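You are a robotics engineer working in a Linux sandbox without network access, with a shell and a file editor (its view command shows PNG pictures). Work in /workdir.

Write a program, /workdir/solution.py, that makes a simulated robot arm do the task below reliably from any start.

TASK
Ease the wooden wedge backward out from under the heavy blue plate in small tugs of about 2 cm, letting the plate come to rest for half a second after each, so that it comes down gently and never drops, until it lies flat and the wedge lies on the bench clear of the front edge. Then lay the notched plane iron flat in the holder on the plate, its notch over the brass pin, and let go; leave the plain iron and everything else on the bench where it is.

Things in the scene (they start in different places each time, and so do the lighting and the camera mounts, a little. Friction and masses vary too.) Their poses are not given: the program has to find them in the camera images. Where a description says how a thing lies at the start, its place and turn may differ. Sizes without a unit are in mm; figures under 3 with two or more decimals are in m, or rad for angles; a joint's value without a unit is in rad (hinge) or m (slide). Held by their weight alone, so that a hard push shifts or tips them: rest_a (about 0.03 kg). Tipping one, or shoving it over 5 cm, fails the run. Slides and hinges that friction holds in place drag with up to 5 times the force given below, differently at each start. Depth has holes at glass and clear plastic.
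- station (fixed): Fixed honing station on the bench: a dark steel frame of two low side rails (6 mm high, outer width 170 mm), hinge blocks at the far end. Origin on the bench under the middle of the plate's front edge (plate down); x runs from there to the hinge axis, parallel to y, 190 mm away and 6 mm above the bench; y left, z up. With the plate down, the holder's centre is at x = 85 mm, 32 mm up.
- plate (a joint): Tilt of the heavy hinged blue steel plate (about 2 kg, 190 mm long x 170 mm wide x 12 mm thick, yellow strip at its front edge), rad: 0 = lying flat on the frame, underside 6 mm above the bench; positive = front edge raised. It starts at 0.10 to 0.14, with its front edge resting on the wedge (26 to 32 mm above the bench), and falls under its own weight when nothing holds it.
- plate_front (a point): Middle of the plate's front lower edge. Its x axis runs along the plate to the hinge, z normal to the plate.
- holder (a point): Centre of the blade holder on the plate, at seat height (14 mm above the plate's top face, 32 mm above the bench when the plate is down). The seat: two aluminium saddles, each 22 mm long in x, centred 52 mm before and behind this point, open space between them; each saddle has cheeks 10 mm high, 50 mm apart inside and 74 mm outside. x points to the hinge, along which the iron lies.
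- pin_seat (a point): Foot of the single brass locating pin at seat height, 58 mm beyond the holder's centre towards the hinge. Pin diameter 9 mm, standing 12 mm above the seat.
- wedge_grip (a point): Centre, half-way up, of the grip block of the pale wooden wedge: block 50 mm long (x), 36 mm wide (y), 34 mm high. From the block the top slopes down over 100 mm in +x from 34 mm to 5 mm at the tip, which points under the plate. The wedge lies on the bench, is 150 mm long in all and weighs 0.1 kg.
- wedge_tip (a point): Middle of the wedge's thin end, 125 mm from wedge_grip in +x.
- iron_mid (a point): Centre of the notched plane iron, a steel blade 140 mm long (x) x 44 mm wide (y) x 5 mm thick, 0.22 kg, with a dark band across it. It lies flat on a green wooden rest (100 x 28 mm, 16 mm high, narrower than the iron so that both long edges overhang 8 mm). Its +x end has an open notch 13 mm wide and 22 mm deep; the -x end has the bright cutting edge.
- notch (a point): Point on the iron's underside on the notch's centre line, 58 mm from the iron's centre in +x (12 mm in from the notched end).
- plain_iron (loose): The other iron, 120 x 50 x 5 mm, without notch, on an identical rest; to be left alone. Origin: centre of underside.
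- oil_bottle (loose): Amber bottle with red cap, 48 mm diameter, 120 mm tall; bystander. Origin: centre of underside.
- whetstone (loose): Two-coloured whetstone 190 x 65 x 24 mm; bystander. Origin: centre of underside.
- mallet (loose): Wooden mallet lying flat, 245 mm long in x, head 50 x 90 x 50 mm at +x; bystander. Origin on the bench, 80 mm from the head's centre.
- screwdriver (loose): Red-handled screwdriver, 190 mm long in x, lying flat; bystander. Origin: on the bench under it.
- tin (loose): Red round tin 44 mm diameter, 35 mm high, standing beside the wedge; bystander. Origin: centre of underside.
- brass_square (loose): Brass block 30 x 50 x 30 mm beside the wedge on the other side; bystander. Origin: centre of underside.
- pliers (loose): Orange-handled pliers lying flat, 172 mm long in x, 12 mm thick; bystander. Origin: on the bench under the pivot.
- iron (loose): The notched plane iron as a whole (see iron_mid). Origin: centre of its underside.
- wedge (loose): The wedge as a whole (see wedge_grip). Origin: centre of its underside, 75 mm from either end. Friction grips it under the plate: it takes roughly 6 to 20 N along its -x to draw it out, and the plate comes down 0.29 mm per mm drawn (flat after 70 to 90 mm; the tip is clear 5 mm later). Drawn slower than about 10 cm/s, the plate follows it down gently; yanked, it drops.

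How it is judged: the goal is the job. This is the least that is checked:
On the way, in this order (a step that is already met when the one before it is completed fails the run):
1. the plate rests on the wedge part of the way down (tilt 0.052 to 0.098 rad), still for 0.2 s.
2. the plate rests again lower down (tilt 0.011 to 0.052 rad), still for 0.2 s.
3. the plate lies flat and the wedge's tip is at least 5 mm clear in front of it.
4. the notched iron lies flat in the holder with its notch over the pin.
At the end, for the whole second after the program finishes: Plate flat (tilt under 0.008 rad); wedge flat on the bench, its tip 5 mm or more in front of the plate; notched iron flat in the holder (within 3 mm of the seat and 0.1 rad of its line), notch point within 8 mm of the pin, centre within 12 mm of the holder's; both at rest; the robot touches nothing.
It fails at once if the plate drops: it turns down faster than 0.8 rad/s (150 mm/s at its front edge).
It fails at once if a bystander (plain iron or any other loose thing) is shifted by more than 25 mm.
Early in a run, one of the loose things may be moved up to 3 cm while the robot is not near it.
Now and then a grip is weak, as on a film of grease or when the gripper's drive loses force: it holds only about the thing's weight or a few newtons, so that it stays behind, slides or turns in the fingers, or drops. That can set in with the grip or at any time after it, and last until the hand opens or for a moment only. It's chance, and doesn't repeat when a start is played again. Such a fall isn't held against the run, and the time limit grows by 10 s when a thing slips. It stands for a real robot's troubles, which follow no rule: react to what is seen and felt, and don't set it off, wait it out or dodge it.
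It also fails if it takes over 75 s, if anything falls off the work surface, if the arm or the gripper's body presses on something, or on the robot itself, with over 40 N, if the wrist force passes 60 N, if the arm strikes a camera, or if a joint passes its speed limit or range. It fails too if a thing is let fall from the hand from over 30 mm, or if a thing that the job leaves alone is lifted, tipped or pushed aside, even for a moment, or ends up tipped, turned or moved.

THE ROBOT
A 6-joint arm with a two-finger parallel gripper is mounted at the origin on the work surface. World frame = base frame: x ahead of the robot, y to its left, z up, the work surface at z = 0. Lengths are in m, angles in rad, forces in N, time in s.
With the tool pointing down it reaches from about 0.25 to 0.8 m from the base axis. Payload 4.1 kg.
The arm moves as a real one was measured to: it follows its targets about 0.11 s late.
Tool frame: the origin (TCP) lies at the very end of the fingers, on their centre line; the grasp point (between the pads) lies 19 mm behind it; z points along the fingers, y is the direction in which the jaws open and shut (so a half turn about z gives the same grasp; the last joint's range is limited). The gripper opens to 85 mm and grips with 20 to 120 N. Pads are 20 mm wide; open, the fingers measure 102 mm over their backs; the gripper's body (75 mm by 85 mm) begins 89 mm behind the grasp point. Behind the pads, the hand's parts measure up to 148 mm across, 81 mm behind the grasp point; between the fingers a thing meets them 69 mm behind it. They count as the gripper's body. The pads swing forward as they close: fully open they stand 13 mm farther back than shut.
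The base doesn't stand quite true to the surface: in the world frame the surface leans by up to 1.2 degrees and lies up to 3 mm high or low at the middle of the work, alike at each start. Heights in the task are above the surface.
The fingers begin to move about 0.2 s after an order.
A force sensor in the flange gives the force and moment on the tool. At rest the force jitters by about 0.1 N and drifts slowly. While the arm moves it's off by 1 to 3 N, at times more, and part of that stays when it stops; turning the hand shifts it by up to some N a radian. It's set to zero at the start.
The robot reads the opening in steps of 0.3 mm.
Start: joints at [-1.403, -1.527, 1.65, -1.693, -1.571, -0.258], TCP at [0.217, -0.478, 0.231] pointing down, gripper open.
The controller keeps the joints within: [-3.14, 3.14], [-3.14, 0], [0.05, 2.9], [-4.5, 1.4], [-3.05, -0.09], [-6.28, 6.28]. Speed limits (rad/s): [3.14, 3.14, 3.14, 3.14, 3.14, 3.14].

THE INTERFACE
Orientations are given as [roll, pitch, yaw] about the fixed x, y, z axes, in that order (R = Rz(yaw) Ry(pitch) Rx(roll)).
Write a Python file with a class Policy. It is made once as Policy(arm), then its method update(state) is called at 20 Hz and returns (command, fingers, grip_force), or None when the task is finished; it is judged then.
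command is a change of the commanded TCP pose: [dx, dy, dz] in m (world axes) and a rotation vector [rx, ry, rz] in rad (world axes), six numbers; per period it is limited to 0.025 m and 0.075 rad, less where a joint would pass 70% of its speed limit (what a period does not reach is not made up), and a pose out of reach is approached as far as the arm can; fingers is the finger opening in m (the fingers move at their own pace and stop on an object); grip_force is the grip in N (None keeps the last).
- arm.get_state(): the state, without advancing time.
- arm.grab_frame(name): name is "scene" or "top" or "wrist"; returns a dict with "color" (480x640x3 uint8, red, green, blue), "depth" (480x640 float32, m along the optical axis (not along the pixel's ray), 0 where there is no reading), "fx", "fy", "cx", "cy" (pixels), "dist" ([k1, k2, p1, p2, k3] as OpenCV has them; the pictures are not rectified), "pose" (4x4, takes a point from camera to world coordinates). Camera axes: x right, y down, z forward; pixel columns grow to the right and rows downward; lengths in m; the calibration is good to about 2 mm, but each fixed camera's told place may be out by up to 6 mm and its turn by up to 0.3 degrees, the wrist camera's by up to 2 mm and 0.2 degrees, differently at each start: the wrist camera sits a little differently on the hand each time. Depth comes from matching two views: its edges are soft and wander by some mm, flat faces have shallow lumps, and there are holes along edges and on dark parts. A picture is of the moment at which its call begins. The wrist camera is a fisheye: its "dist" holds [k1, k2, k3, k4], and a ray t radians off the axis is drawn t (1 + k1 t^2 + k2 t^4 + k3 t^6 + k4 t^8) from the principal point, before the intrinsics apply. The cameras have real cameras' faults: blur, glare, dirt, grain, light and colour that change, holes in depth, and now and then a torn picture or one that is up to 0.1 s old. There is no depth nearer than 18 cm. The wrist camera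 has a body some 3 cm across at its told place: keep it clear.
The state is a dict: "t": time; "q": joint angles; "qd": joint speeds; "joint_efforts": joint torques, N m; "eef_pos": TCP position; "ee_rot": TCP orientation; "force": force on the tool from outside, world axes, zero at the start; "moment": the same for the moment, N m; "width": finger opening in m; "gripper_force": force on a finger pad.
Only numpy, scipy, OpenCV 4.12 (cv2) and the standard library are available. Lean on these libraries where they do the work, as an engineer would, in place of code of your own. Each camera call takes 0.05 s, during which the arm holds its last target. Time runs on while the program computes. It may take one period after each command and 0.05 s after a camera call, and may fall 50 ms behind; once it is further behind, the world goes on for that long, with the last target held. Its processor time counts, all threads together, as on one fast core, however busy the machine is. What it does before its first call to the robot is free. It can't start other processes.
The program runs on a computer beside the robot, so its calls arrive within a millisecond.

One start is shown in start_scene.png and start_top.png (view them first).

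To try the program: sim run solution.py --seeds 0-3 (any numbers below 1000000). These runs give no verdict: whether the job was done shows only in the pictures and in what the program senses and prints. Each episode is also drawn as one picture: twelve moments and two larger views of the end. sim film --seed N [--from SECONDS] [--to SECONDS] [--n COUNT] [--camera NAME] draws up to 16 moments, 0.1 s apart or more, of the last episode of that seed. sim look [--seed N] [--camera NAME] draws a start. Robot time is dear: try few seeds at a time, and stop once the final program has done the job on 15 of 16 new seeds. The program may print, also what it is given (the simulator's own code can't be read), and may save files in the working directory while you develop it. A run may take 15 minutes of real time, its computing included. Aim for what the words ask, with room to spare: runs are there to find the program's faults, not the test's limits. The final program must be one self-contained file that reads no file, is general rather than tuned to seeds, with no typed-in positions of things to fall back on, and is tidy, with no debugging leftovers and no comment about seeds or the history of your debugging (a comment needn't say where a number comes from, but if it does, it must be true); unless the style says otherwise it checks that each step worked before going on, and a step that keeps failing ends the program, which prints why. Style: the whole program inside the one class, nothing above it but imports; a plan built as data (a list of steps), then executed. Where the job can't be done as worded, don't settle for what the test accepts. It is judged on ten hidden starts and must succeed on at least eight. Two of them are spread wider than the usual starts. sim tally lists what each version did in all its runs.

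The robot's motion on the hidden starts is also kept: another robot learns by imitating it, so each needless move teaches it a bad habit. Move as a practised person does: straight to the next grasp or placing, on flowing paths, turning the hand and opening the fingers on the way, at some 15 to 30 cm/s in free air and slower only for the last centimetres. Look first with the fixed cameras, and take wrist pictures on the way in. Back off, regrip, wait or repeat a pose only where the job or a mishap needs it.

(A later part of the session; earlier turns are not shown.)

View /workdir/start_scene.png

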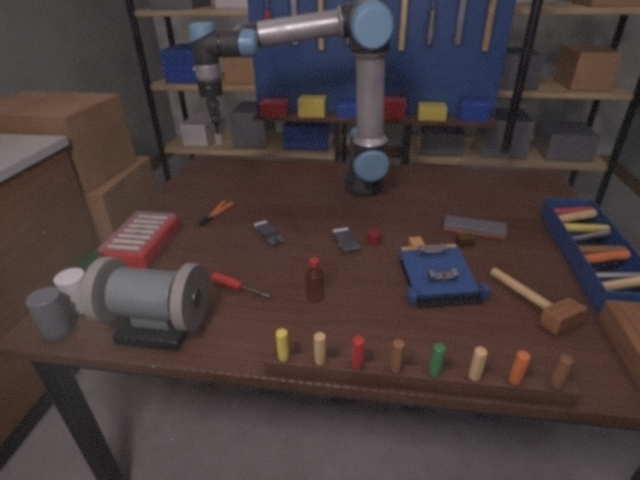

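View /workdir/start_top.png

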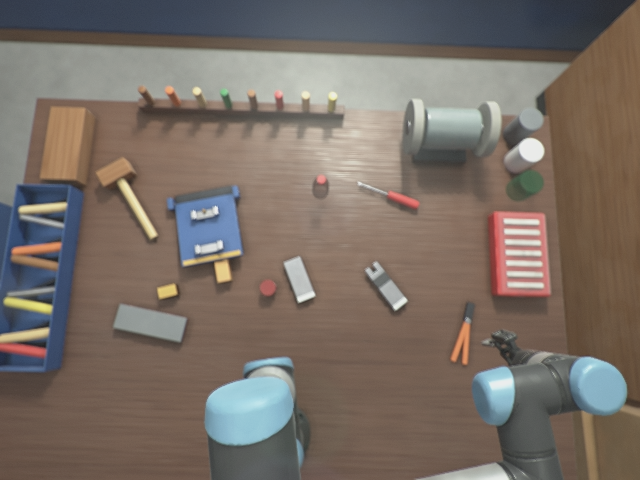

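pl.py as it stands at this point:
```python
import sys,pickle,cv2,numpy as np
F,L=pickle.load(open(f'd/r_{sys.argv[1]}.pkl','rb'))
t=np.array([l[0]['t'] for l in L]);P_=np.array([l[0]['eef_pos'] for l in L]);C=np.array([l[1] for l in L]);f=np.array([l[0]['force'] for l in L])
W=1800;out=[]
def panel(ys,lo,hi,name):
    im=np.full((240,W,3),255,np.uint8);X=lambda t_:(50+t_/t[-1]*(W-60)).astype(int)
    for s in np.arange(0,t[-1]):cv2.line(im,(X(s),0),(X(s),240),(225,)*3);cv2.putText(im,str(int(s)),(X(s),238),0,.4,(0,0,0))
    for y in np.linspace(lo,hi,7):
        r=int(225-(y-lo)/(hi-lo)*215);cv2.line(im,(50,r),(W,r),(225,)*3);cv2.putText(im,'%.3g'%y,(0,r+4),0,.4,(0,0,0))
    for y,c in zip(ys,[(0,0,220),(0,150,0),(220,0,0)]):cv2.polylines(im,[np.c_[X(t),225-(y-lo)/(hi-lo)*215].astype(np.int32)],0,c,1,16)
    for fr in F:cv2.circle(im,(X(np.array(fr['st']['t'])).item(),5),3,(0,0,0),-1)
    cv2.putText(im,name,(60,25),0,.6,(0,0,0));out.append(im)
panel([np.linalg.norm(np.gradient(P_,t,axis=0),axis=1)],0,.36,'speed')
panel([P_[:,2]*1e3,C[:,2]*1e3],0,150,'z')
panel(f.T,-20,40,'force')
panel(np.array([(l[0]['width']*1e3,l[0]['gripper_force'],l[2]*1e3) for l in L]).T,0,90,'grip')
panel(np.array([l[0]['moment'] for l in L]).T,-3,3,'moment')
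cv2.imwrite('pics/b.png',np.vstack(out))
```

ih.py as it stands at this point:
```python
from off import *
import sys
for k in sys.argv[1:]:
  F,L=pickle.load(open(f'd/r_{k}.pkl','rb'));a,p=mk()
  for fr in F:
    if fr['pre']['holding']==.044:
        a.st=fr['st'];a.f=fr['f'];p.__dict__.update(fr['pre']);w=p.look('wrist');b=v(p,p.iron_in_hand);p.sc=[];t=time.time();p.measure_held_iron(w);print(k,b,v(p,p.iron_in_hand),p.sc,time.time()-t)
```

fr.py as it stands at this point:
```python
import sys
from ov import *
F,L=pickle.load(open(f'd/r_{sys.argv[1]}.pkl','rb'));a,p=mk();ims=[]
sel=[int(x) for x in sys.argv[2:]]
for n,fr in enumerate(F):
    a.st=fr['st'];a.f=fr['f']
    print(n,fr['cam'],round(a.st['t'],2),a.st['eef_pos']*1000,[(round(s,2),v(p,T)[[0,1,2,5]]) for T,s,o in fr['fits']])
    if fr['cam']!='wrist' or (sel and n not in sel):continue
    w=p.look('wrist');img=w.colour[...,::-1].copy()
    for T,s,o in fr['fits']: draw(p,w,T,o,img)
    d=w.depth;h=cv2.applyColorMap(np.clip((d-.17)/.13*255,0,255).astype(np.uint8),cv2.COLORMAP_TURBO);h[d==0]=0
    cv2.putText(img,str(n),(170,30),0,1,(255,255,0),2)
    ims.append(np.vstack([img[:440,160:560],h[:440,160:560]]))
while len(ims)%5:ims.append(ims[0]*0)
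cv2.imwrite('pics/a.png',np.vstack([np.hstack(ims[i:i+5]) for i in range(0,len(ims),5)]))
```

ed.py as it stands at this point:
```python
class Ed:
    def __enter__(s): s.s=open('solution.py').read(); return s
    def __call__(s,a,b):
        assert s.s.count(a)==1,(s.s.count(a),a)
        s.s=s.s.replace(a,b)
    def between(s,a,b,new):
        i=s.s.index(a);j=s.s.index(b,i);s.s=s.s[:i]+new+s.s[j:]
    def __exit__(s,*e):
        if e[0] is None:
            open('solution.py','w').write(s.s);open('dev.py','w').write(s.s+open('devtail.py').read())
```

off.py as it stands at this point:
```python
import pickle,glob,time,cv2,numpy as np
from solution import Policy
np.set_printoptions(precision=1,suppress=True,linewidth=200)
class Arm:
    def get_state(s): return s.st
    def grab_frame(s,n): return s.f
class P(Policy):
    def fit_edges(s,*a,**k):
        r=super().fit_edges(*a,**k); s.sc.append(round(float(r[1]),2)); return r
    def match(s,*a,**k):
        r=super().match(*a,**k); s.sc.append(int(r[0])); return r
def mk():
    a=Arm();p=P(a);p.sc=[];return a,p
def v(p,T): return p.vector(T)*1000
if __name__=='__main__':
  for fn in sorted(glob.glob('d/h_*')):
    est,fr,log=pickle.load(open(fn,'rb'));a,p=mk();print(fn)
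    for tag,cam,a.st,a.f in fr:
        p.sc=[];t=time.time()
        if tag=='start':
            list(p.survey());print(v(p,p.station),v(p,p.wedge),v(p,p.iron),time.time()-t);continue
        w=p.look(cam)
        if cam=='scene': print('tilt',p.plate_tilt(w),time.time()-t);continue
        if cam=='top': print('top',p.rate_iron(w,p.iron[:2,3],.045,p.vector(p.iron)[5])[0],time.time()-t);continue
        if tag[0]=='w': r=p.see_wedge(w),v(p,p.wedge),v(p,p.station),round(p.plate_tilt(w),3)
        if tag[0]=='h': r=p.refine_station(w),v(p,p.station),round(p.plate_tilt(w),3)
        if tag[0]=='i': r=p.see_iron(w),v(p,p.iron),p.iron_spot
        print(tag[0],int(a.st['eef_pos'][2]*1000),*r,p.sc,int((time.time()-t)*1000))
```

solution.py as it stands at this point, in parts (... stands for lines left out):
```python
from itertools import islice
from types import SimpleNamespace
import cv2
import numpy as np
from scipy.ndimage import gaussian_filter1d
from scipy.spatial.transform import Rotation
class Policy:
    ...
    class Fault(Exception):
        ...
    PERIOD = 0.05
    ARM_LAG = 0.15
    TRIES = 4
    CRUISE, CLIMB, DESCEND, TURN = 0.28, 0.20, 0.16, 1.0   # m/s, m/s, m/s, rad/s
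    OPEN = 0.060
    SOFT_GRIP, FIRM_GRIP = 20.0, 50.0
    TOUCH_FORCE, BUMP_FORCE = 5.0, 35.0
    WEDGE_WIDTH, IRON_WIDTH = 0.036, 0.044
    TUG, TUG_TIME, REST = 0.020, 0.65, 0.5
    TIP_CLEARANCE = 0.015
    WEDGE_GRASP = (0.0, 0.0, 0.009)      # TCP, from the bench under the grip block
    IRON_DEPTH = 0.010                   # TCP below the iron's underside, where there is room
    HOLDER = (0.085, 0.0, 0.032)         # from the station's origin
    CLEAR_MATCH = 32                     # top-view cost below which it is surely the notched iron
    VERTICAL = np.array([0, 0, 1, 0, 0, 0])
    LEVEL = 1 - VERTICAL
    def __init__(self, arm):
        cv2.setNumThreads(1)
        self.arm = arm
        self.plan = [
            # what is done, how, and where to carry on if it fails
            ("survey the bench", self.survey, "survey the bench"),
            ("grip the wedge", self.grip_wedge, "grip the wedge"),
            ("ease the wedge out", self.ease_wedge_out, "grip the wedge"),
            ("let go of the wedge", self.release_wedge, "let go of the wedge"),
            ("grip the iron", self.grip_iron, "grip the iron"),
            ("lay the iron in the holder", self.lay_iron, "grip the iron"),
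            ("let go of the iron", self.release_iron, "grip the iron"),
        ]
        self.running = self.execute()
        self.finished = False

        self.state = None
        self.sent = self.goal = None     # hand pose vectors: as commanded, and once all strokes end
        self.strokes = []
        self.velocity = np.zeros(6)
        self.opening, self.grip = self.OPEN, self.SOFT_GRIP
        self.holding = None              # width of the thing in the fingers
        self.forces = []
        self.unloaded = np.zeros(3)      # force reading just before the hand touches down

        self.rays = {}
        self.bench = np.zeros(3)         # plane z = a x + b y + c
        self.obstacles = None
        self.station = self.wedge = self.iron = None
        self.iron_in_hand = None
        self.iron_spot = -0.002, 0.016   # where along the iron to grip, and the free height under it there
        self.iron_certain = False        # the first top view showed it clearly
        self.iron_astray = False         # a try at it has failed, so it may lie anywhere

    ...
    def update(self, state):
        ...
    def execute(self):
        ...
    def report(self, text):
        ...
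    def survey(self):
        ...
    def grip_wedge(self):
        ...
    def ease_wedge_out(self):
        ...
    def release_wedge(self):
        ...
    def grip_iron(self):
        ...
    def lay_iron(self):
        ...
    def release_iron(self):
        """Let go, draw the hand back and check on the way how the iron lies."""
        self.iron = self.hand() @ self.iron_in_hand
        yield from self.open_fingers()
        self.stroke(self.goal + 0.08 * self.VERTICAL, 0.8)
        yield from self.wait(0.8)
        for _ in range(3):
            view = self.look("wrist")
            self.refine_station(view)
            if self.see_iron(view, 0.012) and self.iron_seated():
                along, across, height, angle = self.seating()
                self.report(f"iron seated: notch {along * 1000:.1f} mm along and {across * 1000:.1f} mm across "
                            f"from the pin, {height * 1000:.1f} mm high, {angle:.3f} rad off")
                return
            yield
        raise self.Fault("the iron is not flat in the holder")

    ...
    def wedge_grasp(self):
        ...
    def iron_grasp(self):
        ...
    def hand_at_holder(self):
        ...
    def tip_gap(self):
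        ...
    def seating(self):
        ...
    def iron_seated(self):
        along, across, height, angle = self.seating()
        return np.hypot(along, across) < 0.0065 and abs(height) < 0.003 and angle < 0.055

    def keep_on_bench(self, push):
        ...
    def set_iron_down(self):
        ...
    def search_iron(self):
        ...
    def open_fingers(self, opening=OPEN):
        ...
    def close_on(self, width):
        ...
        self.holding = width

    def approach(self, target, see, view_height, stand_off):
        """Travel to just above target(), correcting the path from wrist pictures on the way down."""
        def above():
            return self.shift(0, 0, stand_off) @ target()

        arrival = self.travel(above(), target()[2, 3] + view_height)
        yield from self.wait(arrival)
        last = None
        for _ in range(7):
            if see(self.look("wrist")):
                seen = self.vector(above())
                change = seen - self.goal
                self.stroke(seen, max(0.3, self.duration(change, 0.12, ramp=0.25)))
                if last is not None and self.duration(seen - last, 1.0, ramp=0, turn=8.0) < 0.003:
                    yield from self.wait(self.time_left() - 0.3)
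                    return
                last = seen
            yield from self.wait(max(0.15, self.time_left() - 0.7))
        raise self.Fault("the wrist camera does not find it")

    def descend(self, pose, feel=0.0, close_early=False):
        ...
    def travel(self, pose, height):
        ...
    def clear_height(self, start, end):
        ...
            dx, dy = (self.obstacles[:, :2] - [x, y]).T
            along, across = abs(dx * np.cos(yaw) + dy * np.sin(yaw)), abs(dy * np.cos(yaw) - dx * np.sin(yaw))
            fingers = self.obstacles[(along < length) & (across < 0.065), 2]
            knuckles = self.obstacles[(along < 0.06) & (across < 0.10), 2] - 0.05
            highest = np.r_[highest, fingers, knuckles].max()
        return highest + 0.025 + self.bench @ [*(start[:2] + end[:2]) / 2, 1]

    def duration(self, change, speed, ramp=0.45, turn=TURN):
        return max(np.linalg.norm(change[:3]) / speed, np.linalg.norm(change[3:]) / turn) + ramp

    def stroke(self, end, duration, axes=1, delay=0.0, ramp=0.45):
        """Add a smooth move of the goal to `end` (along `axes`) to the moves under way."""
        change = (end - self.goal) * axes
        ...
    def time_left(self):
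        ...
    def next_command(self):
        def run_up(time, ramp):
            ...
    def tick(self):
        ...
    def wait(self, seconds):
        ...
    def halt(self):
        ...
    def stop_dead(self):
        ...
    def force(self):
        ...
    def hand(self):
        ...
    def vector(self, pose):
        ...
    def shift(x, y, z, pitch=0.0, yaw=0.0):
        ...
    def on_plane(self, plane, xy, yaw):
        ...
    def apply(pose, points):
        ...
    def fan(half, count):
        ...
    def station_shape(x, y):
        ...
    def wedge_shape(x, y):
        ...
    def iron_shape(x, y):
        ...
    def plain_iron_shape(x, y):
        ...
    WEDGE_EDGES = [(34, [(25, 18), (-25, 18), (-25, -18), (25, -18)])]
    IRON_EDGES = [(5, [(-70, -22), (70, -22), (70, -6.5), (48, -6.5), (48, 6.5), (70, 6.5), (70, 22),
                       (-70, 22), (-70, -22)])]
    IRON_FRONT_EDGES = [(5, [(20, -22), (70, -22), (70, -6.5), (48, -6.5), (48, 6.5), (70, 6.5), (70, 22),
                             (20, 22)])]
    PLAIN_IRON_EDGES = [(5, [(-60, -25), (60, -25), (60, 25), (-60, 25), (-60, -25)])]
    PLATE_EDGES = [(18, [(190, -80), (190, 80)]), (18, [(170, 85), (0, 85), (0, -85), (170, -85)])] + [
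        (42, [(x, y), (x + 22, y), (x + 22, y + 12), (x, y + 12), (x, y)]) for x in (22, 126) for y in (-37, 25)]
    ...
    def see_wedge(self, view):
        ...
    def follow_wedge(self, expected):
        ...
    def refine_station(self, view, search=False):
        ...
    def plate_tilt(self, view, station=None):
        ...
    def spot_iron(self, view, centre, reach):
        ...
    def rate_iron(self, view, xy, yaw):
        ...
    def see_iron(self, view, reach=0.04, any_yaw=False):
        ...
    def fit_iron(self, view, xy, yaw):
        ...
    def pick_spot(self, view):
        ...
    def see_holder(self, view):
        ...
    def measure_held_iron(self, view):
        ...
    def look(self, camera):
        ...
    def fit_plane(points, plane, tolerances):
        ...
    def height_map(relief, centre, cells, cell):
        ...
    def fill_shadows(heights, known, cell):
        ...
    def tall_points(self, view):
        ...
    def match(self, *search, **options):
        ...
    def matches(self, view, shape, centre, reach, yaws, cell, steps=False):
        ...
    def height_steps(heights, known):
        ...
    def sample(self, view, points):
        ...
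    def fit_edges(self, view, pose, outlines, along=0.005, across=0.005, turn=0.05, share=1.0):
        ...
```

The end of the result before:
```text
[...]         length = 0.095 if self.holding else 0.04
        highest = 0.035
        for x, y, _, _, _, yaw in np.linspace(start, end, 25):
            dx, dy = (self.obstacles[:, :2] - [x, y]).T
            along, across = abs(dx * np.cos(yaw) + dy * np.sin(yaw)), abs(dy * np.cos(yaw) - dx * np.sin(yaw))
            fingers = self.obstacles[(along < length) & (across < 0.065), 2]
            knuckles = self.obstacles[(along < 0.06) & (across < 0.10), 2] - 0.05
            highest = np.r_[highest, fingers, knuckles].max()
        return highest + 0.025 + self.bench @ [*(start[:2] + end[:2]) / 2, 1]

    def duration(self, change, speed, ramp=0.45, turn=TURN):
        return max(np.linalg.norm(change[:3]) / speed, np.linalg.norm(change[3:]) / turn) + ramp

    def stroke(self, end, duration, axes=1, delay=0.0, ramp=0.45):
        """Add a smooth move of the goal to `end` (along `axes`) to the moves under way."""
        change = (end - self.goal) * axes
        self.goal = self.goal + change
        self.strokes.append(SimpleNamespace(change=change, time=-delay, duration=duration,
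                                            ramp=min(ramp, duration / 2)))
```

```bash
cd /workdir; python3 pl.py 1316; cp pics/b.png pics/c.png; python3 pl.py 9605; python3 ih.py 1316 9605; python3 fr.py 1316 | cut -c1-200 | sed -n 10,24p
```

View /workdir/pics/c.png

View /workdir/pics/b.png

```text
1316 [-1.   0.   9.6  0.   0.   0. ] [  -0.5    0.1    9.8    1.6 -304.7   -5.2] [0.45] 0.010626792907714844
1316 [  -0.5    0.1    9.8    1.6 -304.7   -5.2] [  -0.6   -0.     9.8    1.6 -304.3   -5.2] [0.46] 0.0052454471588134766
9605 [3.1 0.  7.2 0.  0.  0. ] [  4.1   0.6   6.6   0.  199.5  -0. ] [0.75] 0.0073435306549072266
9605 [  4.1   0.6   6.6   0.  199.5  -0. ] [  3.9   0.6   6.6   0.  199.5   0. ] [0.75] 0.007445812225341797
9605 [  3.9   0.6   6.6   0.  199.5   0. ] [  4.1   0.6   6.6   0.  195.    0. ] [0.73] 0.007597923278808594
9605 [  4.1   0.6   6.6   0.  195.    0. ] [  3.9   0.6   6.6  -0.  196.5  -0. ] [0.71] 0.006018877029418945
9 scene 11.97 [337.7 -29.3   6. ] []
10 top 12.07 [337.7 -29.3   6. ] []
11 wrist 15.72 [ 446.4 -409.2   96.8] [(0.65, array([  444.8,  -433.2,    12.9, -2670.9])), (0.76, array([ 444.8, -433.1,   12.9,  470.7])), (0.49, array([ 434.4, -434.7,   12.7,  470.7]))]
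12 wrist 18.42 [ 443.8 -429.    32.9] [(0.66, array([ 441. , -434.3,   13.7,  468.8])), (0.6, array([  441. ,  -434.4,    13.7, -2672.8])), (0.4, array([ 451.3, -432.3,   13.8,  466.5]))]
13 wrist 18.62 [ 443.3 -430.5   33. ] [(0.72, array([ 440.9, -434.8,   13.8,  468.6])), (0.62, array([  440.9,  -434.9,    13.8, -2672.8])), (0.44, array([ 432.9, -442.1,   13.7,  468.6]))]
14 wrist 21.27 [ 414.6 -445.5  117.3] [(0.75, array([ 439.9, -435.2,   12.4,  468.1])), (0.65, array([  439.9,  -435.2,    12.4, -2675.5])), (0.44, array([ 431.9, -442.4,   12.3,  468.1]))]
15 wrist 22.16 [ 437.8 -436.3   97.2] [(0.76, array([ 440.3, -435. ,   13.5,  468.1])), (0.67, array([  440.3,  -435. ,    13.5, -2673.4])), (0.44, array([ 450.5, -433.1,   13.6,  468.1]))]
16 wrist 22.36 [ 438.5 -436.2   81. ] [(0.81, array([ 440.7, -434.9,   13.6,  468.1])), (0.71, array([  440.8,  -434.9,    13.6, -2673.4])), (0.44, array([ 432. , -442.5,   13.5,  468.1]))]
17 wrist 25.91 [557.1  22.2  79.7] [(0.45, array([556.5,  22.3,  89.5, 116.5])), (0.48, array([471.4,  14.2,  -0.7, 117.8]))]
18 wrist 26.11 [557.5  24.5  69.4] [(0.46, array([556.9,  24.5,  79.1, 114. ])), (0.48, array([471.4,  14.2,  -0.7, 117.8]))]
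19 wrist 28.41 [553.4  24.  101.6] [(0.64, array([471.4,  14.2,   0.3, 117.8])), (0.76, array([555.3,  23.5,  33.2, 125.9])), (0.66, array([  555.1,    23.4,    33.2, -3015.7])), (0.44, array([565.5,
```

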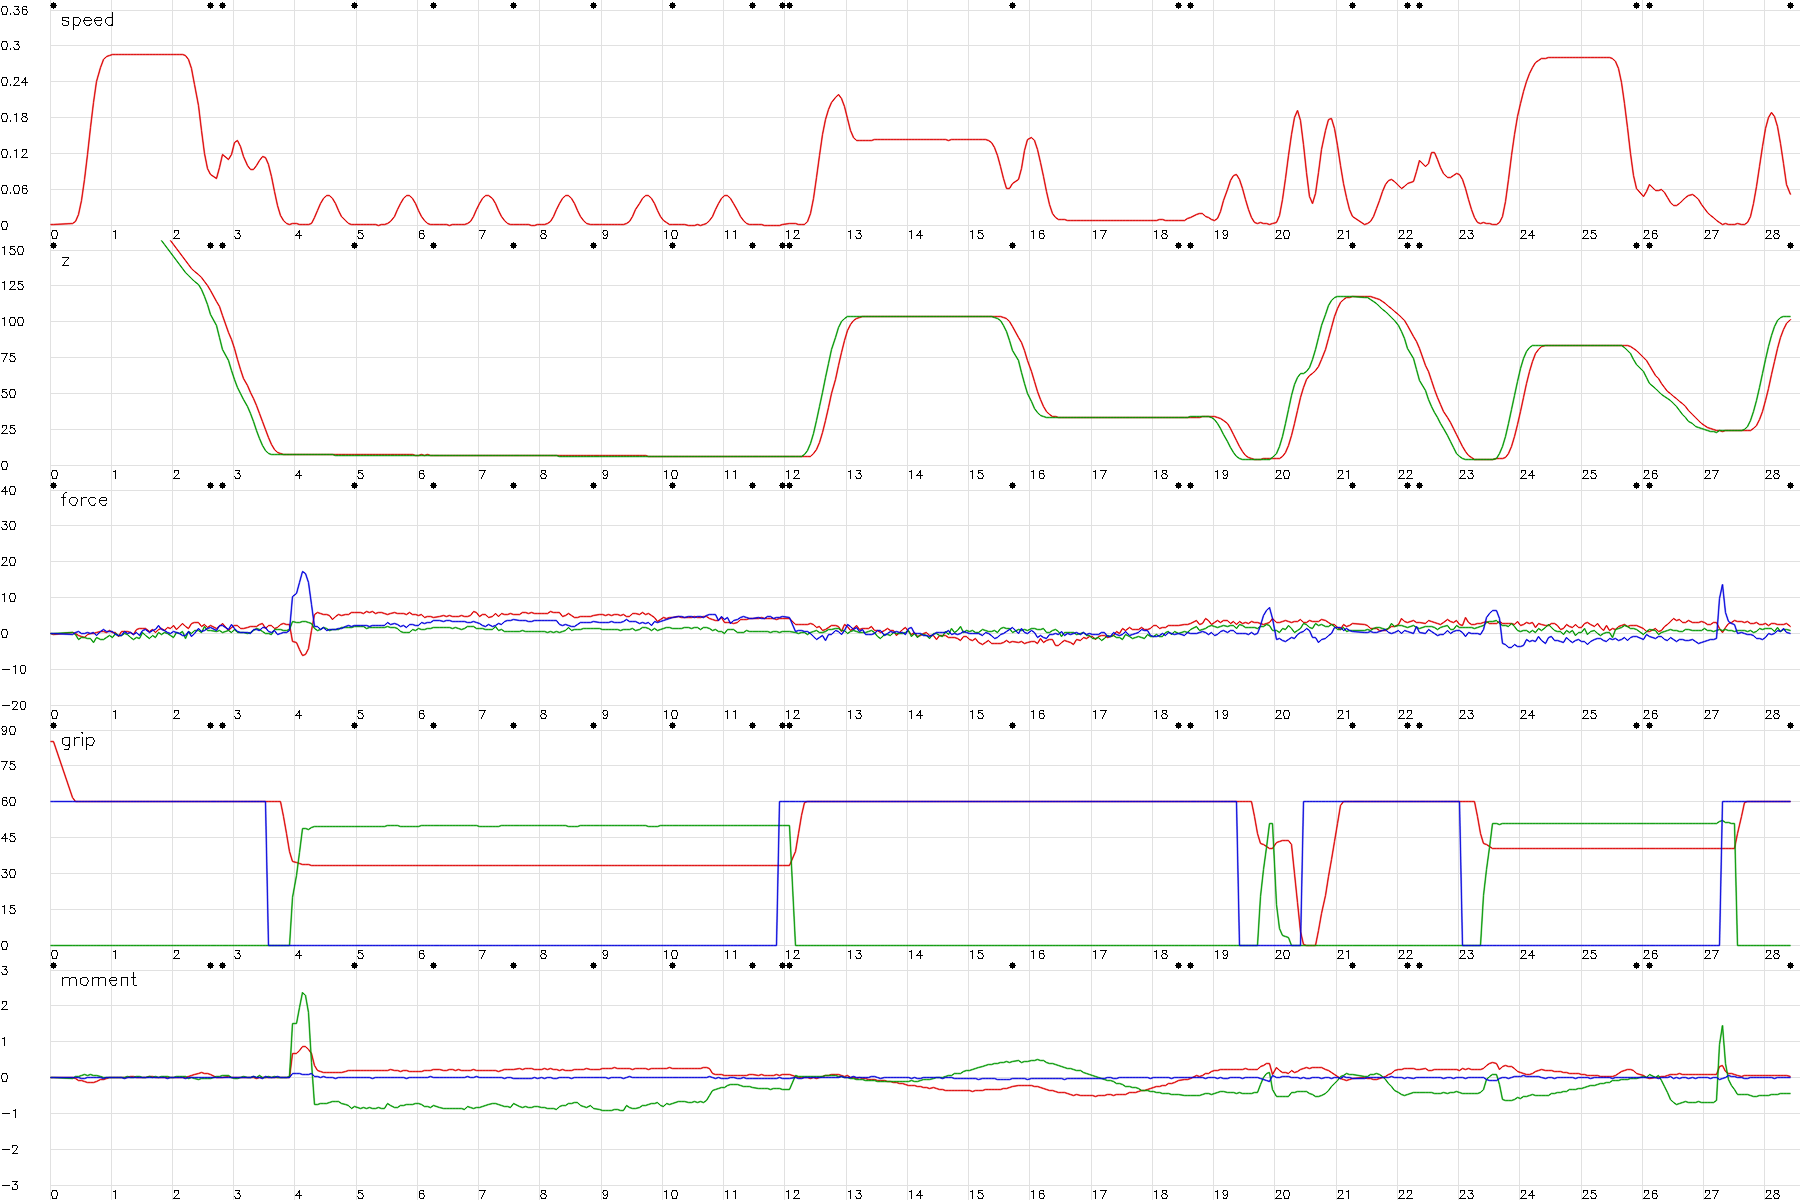

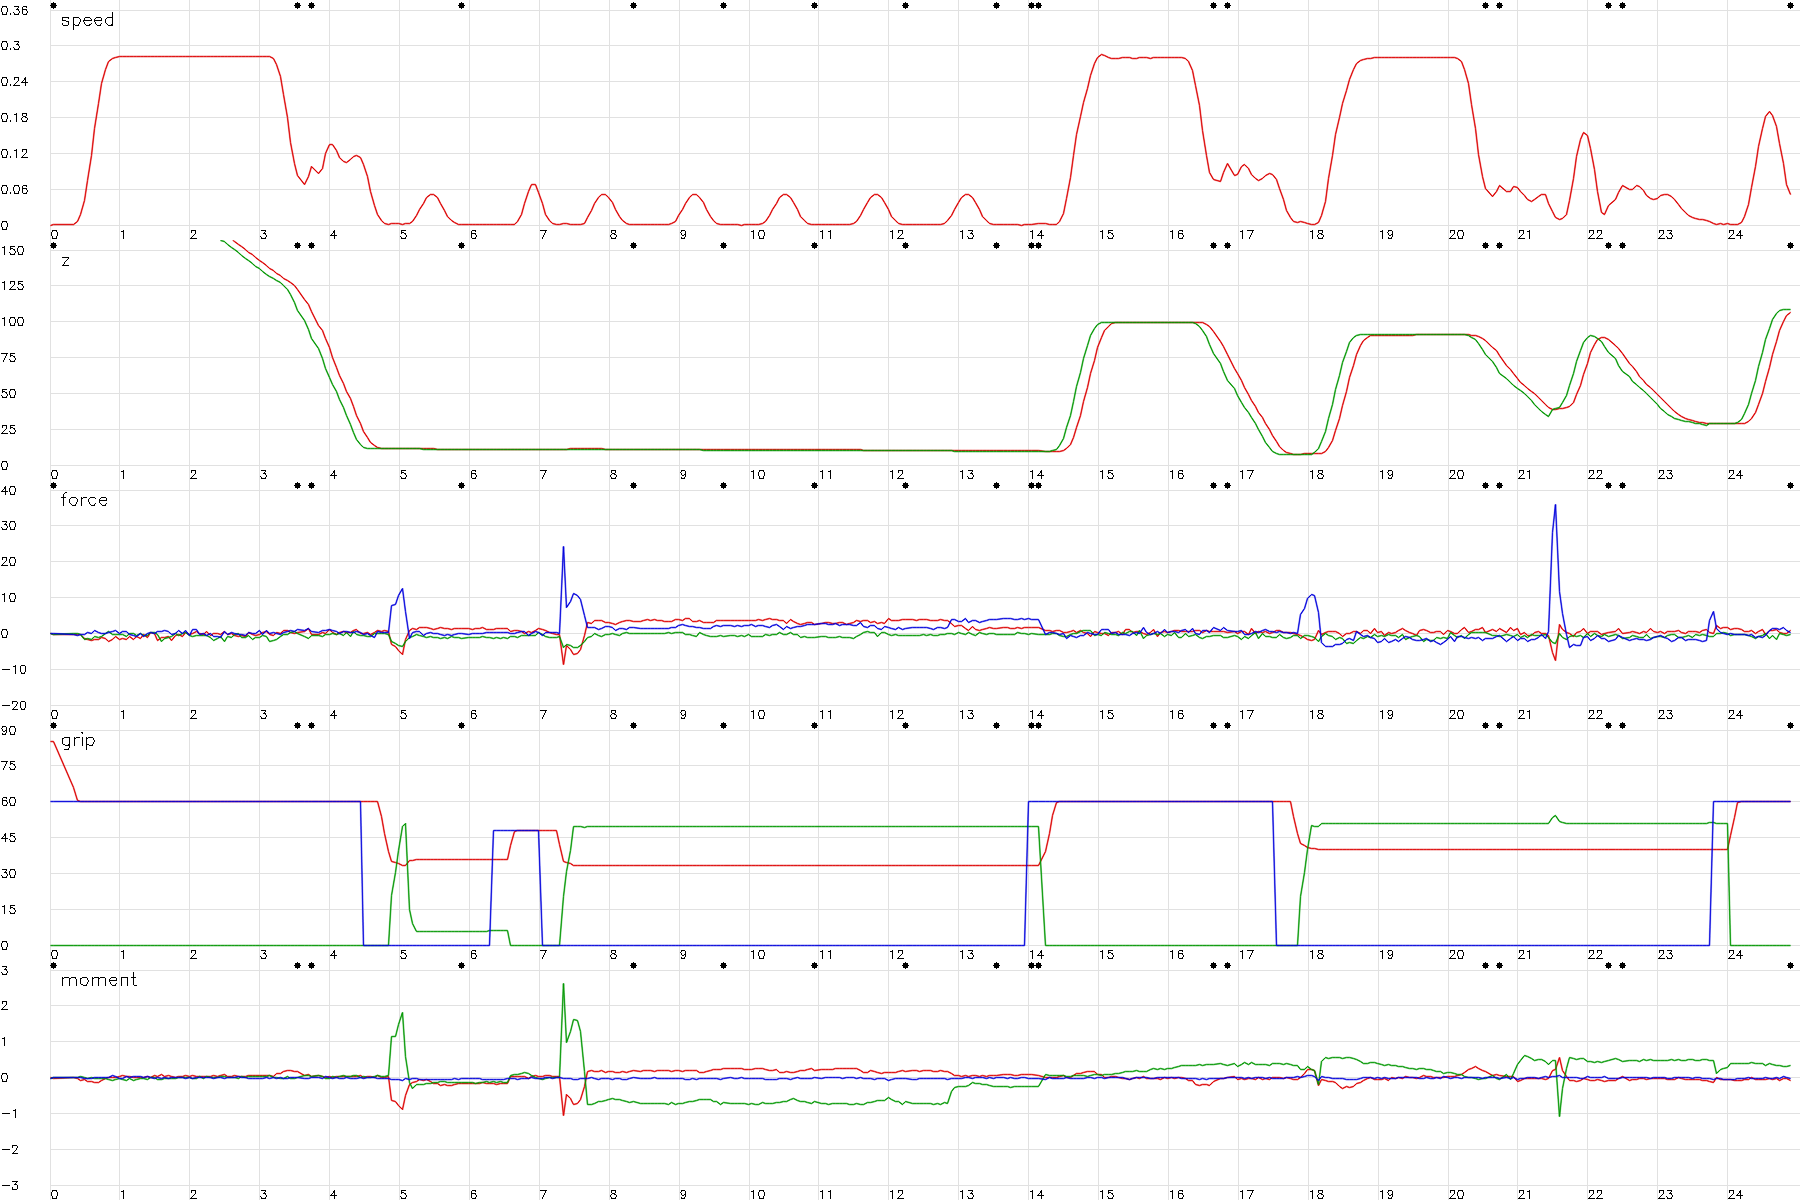

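```bash
cd /workdir; python3 - <<'E'
from ed import Ed
with Ed() as r:
    r.between("        arrival = self.travel(above()","        raise self.Fault(\"the wrist camera does not find",'''        def fly():
            yield from self.wait(self.travel(above(), target()[2, 3] + view_height))

        yield from fly()
        last = None
        for _ in range(7):
            if see(self.look("wrist")):
                seen = self.vector(above())
                correcting = self.duration(seen - self.goal, 0.12, ramp=0.25)
                if correcting > 0.8:    # too much to make up on the way down
                    yield from self.halt()
                    yield from fly()
                    continue
                self.stroke(seen, max(0.3, correcting))
                if last is not None and np.allclose(seen, last, rtol=0, atol=[0.003] * 3 + [0.03] * 3):
                    yield from self.wait(self.time_left() - 0.3)
                    return
                last = seen
            yield from self.wait(max(0.15, self.time_left() - 0.7))
''')
    r('"""Travel to just above target(), correcting the path from wrist pictures on the way down."""','"""Travel to just above target(), correcting from wrist pictures on the way down until two agree."""')
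    r("def duration(self, change, speed, ramp=0.45, turn=TURN):","def duration(self, change, speed, ramp=0.45):")
    r("/ turn) + ramp","/ self.TURN) + ramp")
    r("angle < 0.055","angle < 0.07")
    r("Let go, draw the hand back and check on the way how the iron lies.","Let go, lift the hand clear and check how the iron lies.")
    r("# a try at it has failed, so it may lie anywhere","# the hand has been at it, so it may lie anywhere")
E
awk 'length>120' solution.py; sim run solution.py --seeds 100-107
```

```text
        wedge, score = self.fit_edges(view, self.on_plane(view.plane, xy, yaw), self.WEDGE_EDGES, along=0.014, turn=0.25)
seed 100: ran (25.02 s, 0.42 s of it while the program computed)
  peaks (forces smoothed over 0.04 s; joint_speed as a share of its limit): {'wrist_N': 15.31, 'joint_speed': 0.26}
  printed:
     15.7 s  could not lay the iron in the holder: it slipped out of the fingers
     23.7 s  iron seated: notch -1.3 mm along and -0.5 mm across from the pin, 0.0 mm high, 0.004 rad off
     23.7 s  done
seed 101: ran (23.97 s, 0.32 s of it while the program computed)
  peaks (forces smoothed over 0.04 s; joint_speed as a share of its limit): {'wrist_N': 14.62, 'joint_speed': 0.26}
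  printed:
     22.6 s  iron seated: notch -0.4 mm along and -0.2 mm across from the pin, 0.2 mm high, 0.012 rad off
     22.6 s  done
seed 102: ran (20.47 s, 0.33 s of it while the program computed)
  peaks (forces smoothed over 0.04 s; joint_speed as a share of its limit): {'wrist_N': 18.21, 'joint_speed': 0.28}
  printed:
     19.1 s  iron seated: notch -0.7 mm along and -0.2 mm across from the pin, 0.4 mm high, 0.000 rad off
     19.1 s  done
seed 103: ran (20.63 s, 0.43 s of it while the program computed)
  peaks (forces smoothed over 0.04 s; joint_speed as a share of its limit): {'wrist_N': 12.04, 'joint_speed': 0.22}
  printed:
     19.3 s  iron seated: notch -1.7 mm along and -0.1 mm across from the pin, 0.2 mm high, 0.008 rad off
     19.3 s  done
seed 104: ran (20.82 s, 0.33 s of it while the program computed)
  peaks (forces smoothed over 0.04 s; joint_speed as a share of its limit): {'wrist_N': 15.63, 'joint_speed': 0.24}
  printed:
     19.5 s  iron seated: notch -0.3 mm along and 0.5 mm across from the pin, 0.2 mm high, 0.004 rad off
     19.5 s  done
seed 105: ran (22.02 s, 0.38 s of it while the program computed)
  peaks (forces smoothed over 0.04 s; joint_speed as a share of its limit): {'wrist_N': 14.15, 'joint_speed': 0.21}
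  printed:
     20.7 s  iron seated: notch -1.2 mm along and -0.3 mm across from the pin, 0.2 mm high, 0.002 rad off
     20.7 s  done
seed 106: ran (21.29 s, 0.19 s of it while the program computed)
  peaks (forces smoothed over 0.04 s; joint_speed as a share of its limit): {'wrist_N': 14.49, 'joint_speed': 0.23}
  printed:
     19.9 s  iron seated: notch -0.6 mm along and -0.2 mm across from the pin, 0.4 mm high, 0.000 rad off
     19.9 s  done
seed 107: ran (21.98 s, 0.28 s of it while the program computed)
  peaks (forces smoothed over 0.04 s; joint_speed as a share of its limit): {'wrist_N': 12.31, 'joint_speed': 0.21}
  printed:
     20.6 s  iron seated: notch -0.6 mm along and -0.4 mm across from the pin, -0.0 mm high, 0.008 rad off
     20.6 s  done
seed 100 drawn, picture: /workdir/pics/film_32_100.png
seed 101 drawn, picture: /workdir/pics/film_32_101.png
seed 102 drawn, picture: /workdir/pics/film_32_102.png
seed 103 drawn, picture: /workdir/pics/film_32_103.png
seed 104 drawn, picture: /workdir/pics/film_32_104.png
seed 105 drawn, picture: /workdir/pics/film_32_105.png
seed 106 drawn, picture: /workdir/pics/film_32_106.png
seed 107 drawn, picture: /workdir/pics/film_32_107.png
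8 run
```

```bash
cd /workdir; python3 - <<'E'
import cv2,numpy as np
cv2.imwrite('pics/c.png',np.vstack([np.hstack([cv2.imread(f'pics/film_32_{a}.png')[675:] for a in (r,r+1)]) for r in range(100,108,2)]))
E
sim tally | tail -4; sim film --seed 101 --from 4 --to 13 --n 16 --camera wrist
```

View /workdir/pics/c.png

```text
version 8, tB.py: 1 runs, on seeds 10; peak wrist force 16 N, highest fall 0 mm, largest shift of a thing to be left alone 0 mm
version 9, tA.py: 1 runs, on seeds 11; peak wrist force 19 N, highest fall 0 mm, largest shift of a thing to be left alone 0 mm
version 10, tB.py: 1 runs, on seeds 12; peak wrist force 32 N, highest fall 0 mm, largest shift of a thing to be left alone 0 mm
version 11, solution.py as it stands: 8 runs, on seeds 100-107; peak wrist force 18 N, highest fall 0 mm, largest shift of a thing to be left alone 0 mm
picture: /workdir/pics/part_0_101.png
```

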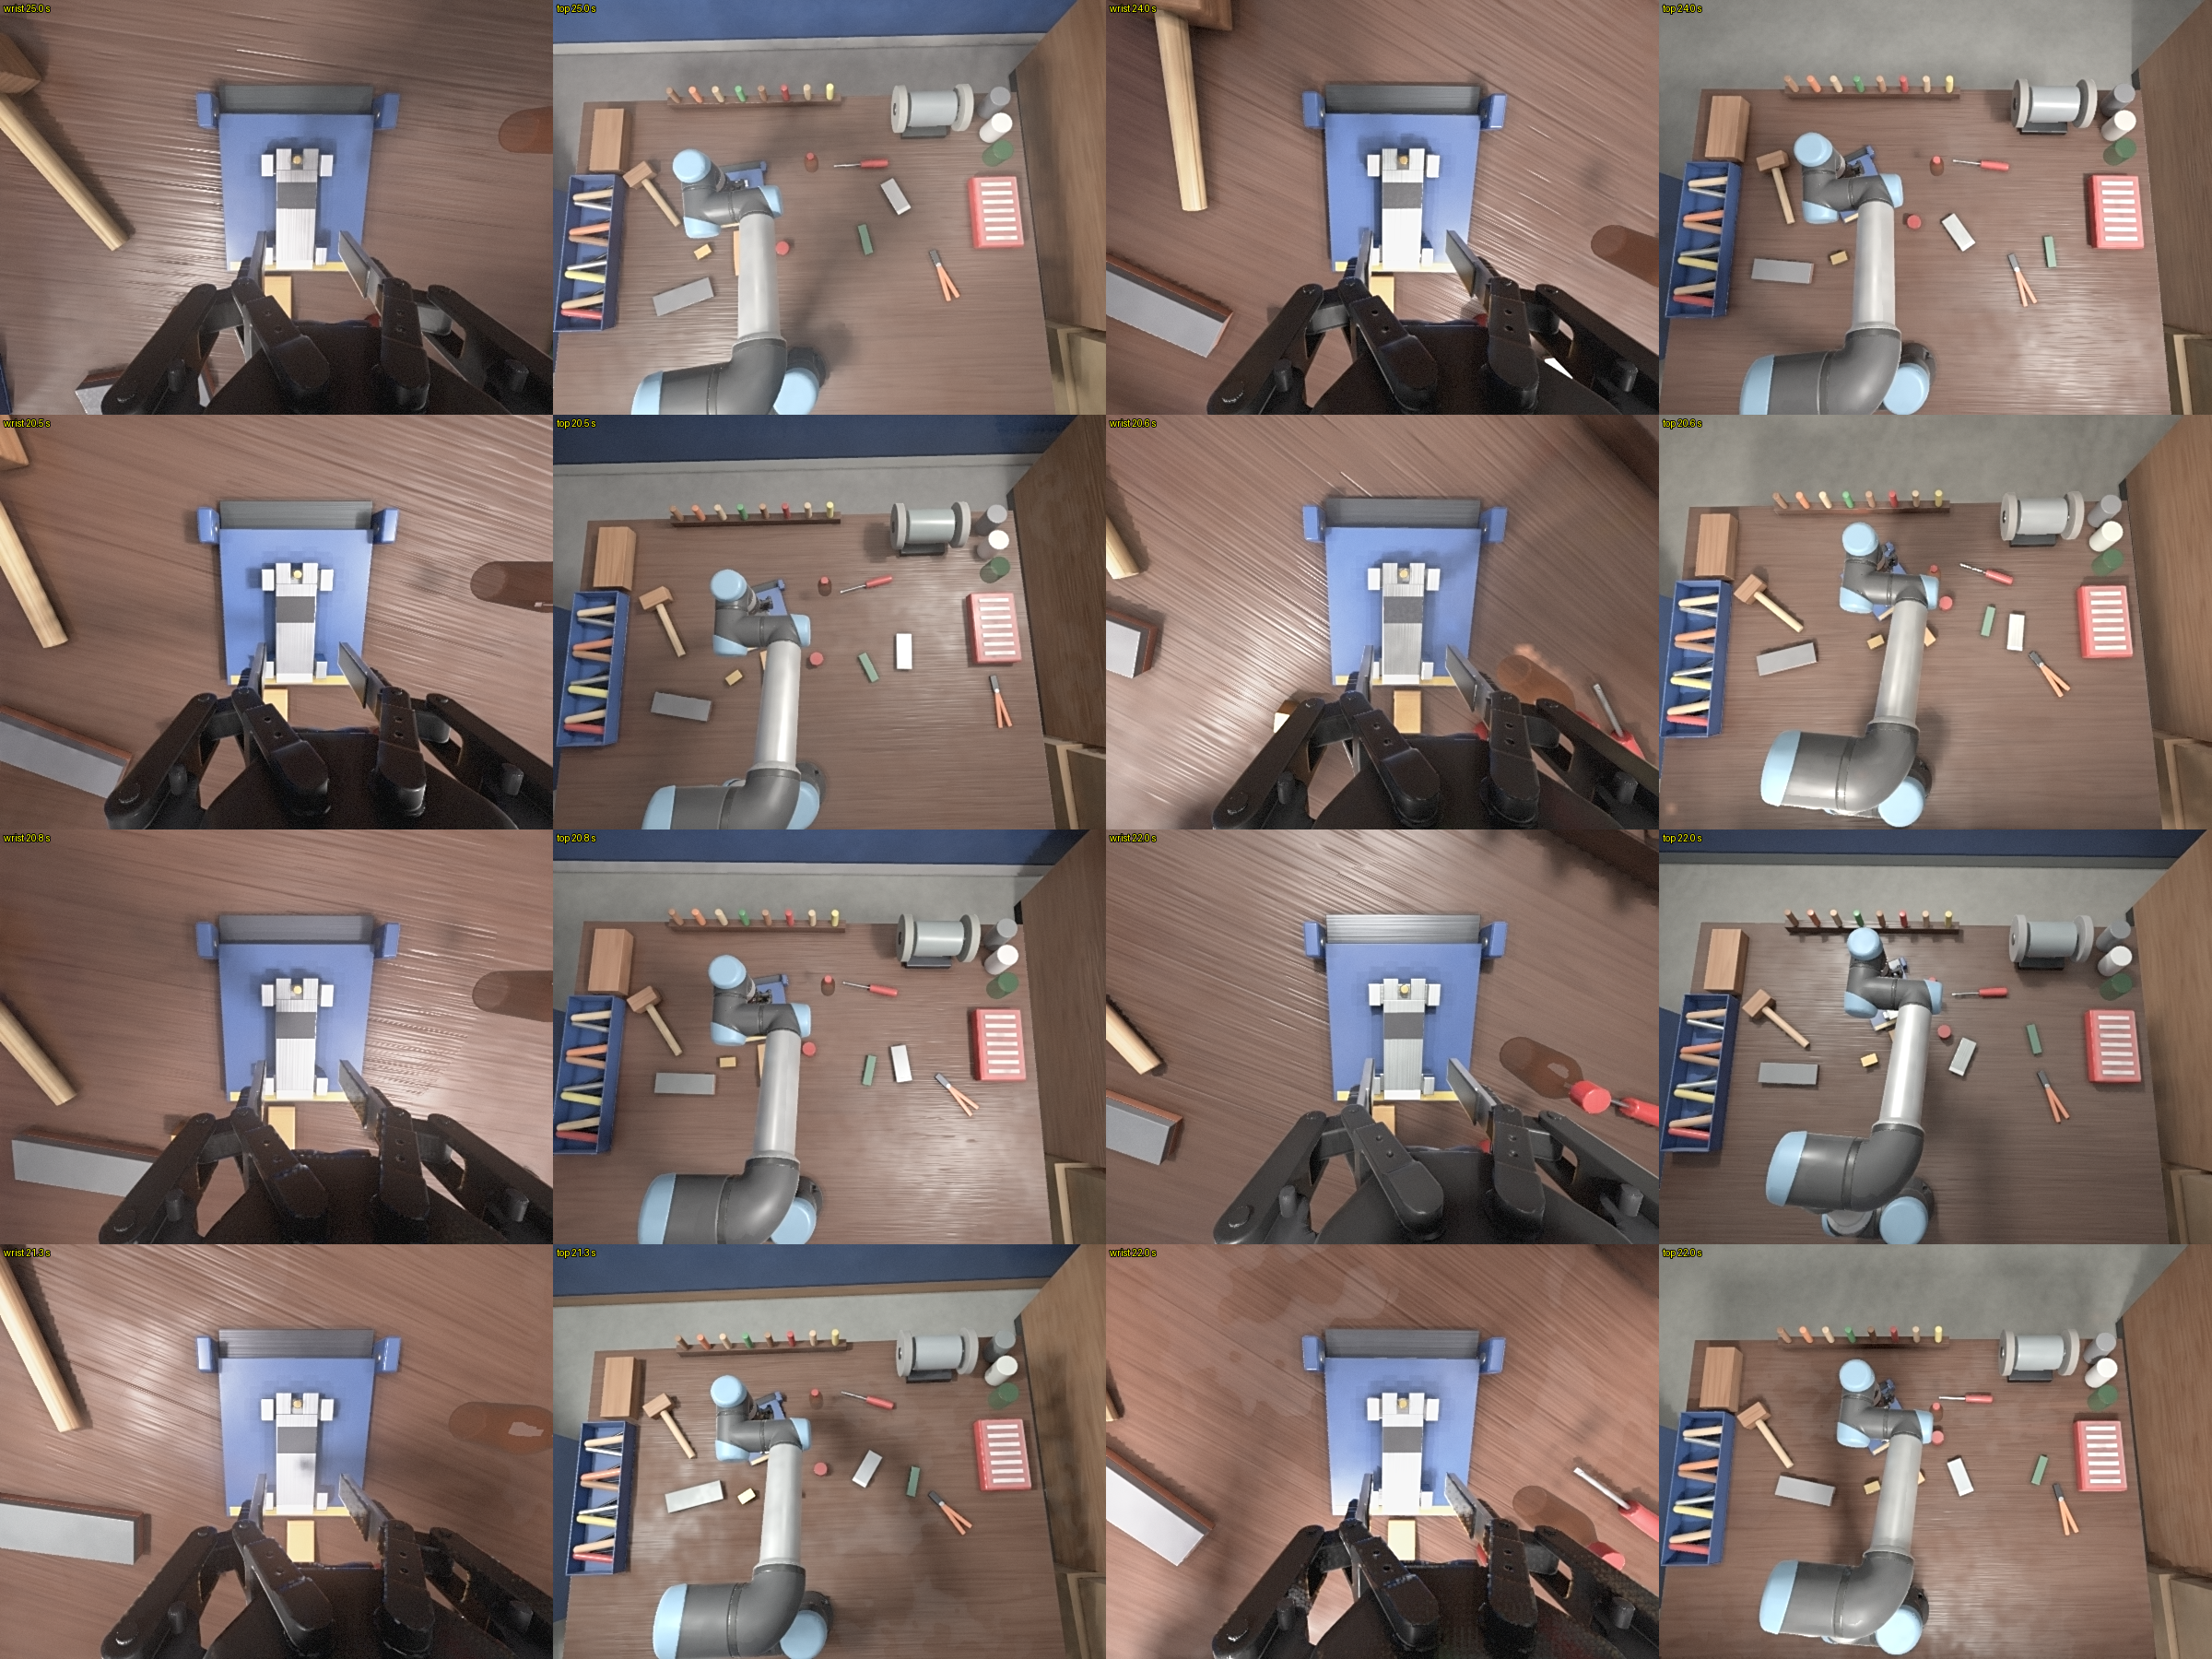

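View /workdir/pics/part_0_101.png

```bash
cd /workdir; cat > to.py <<'E'
from off import *
from scipy.cluster.hierarchy import fclusterdata
def show(p,w):
    o=p.tall_points(w);o=o[(o[:,2]>.06)&(o[:,0]>.25)&(o[:,0]<.8)&(o[:,1]>-.45)&(o[:,1]<.35)]
    if len(o)<2:return []
    c=fclusterdata(o[:,:2],.02,'distance')
    return [(int((c==k).sum()),*(o[c==k,:2].mean(0)*1e3).astype(int).tolist(),int(o[c==k,2].max()*1e3)) for k in set(c)]
for f in glob.glob('d/r_*'):
    try:F,_=pickle.load(open(f,'rb'))
    except Exception:continue
    a,p=mk();out=[]
    for fr in F:
        if fr['cam']=='top':
            a.st,a.f=fr['st'],fr['f'];out.append(show(p,p.look('top')))
    print(f,*out,sep='\n    ')
E
python3 to.py
```

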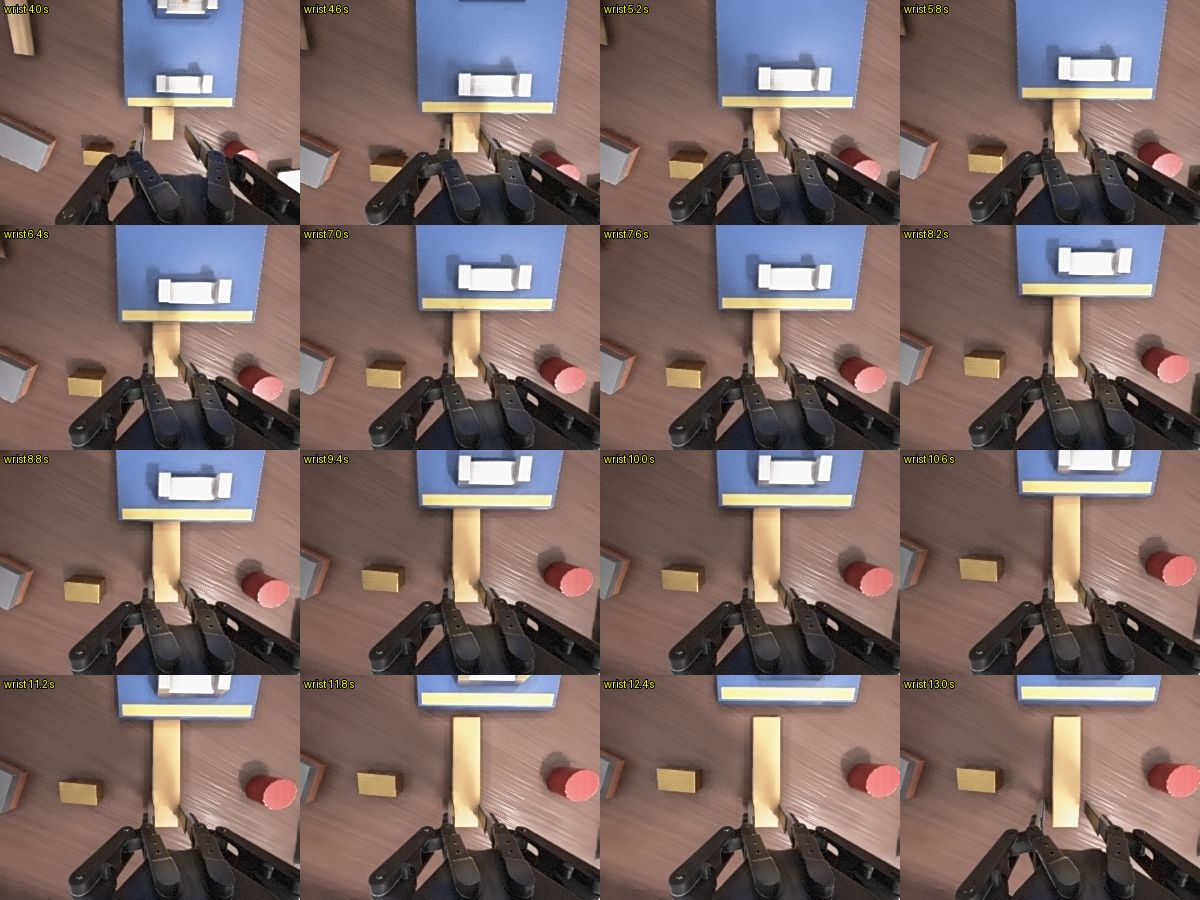

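```text
d/r_9652.pkl
    [(15, 653, -56, 118), (10, 774, -325, 80), (22, 791, -397, 100)]
    [(10, 774, -325, 80), (25, 790, -400, 97), (12, 426, 59, 146), (14, 652, -56, 119)]
d/r_588.pkl
    [(14, 674, -60, 110), (38, 785, -380, 104)]
    [(30, 787, -378, 98), (12, 430, 87, 119), (17, 678, -60, 109)]
d/r_913.pkl
    [(12, 699, -42, 114), (26, 789, -369, 122)]
    [(13, 377, 123, 118), (21, 707, -39, 117), (12, 783, -331, 85), (13, 794, -406, 100)]
d/r_8170.pkl
    [(18, 734, -94, 116), (6, 776, -329, 76), (13, 794, -406, 95)]
    [(15, 420, -11, 140), (12, 734, -97, 118), (14, 794, -402, 100)]
d/r_9380.pkl
    [(16, 647, -80, 115), (4, 769, -332, 79), (17, 792, -409, 107)]
    [(16, 385, 49, 135), (14, 643, -81, 114), (25, 787, -384, 103)]
d/r_809b.pkl
    [(11, 726, -76, 113), (4, 794, -437, 88), (11, 785, -329, 89), (6, 794, -381, 94)]
    [(17, 359, -45, 134), (4, 405, -3, 60), (18, 730, -73, 112), (8, 783, -325, 78), (12, 794, -402, 114)]
d/r_1316.pkl
    [(38, 787, -378, 115), (12, 685, -108, 116)]
    [(17, 348, -72, 131), (18, 691, -110, 116), (12, 779, -326, 95), (26, 790, -403, 118)]
d/r_8646.pkl
    [(15, 710, -92, 118), (29, 787, -378, 97)]
    [(18, 391, 35, 125), (17, 709, -92, 121), (26, 788, -374, 116)]
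d/r_9894.pkl
    [(12, 706, -63, 116), (27, 787, -369, 99)]
    [(15, 373, 23, 126), (19, 713, -65, 113), (12, 780, -332, 98), (14, 792, -413, 99)]
d/r_9605.pkl
    [(13, 651, -81, 119), (13, 782, -323, 88), (18, 792, -405, 104)]
    [(15, 653, -82, 116), (11, 785, -329, 92), (20, 791, -405, 103)]
d/r_738.pkl
    [(16, 690, -84, 115), (8, 787, -328, 94), (5, 794, -392, 80)]
    [(9, 380, -70, 139), (12, 685, -83, 115), (10, 788, -331, 95), (3, 794, -385, 62)]
d/r_253.pkl
    [(17, 733, -41, 114), (14, 791, -421, 96), (17, 786, -331, 92)]
    [(37, 788, -376, 101), (16, 453, -45, 137), (9, 724, -42, 113)]
d/r_1335.pkl
    [(39, 787, -369, 111), (15, 688, -49, 120)]
    [(6, 395, 150, 124), (19, 691, -53, 120), (27, 788, -367, 101)]
```

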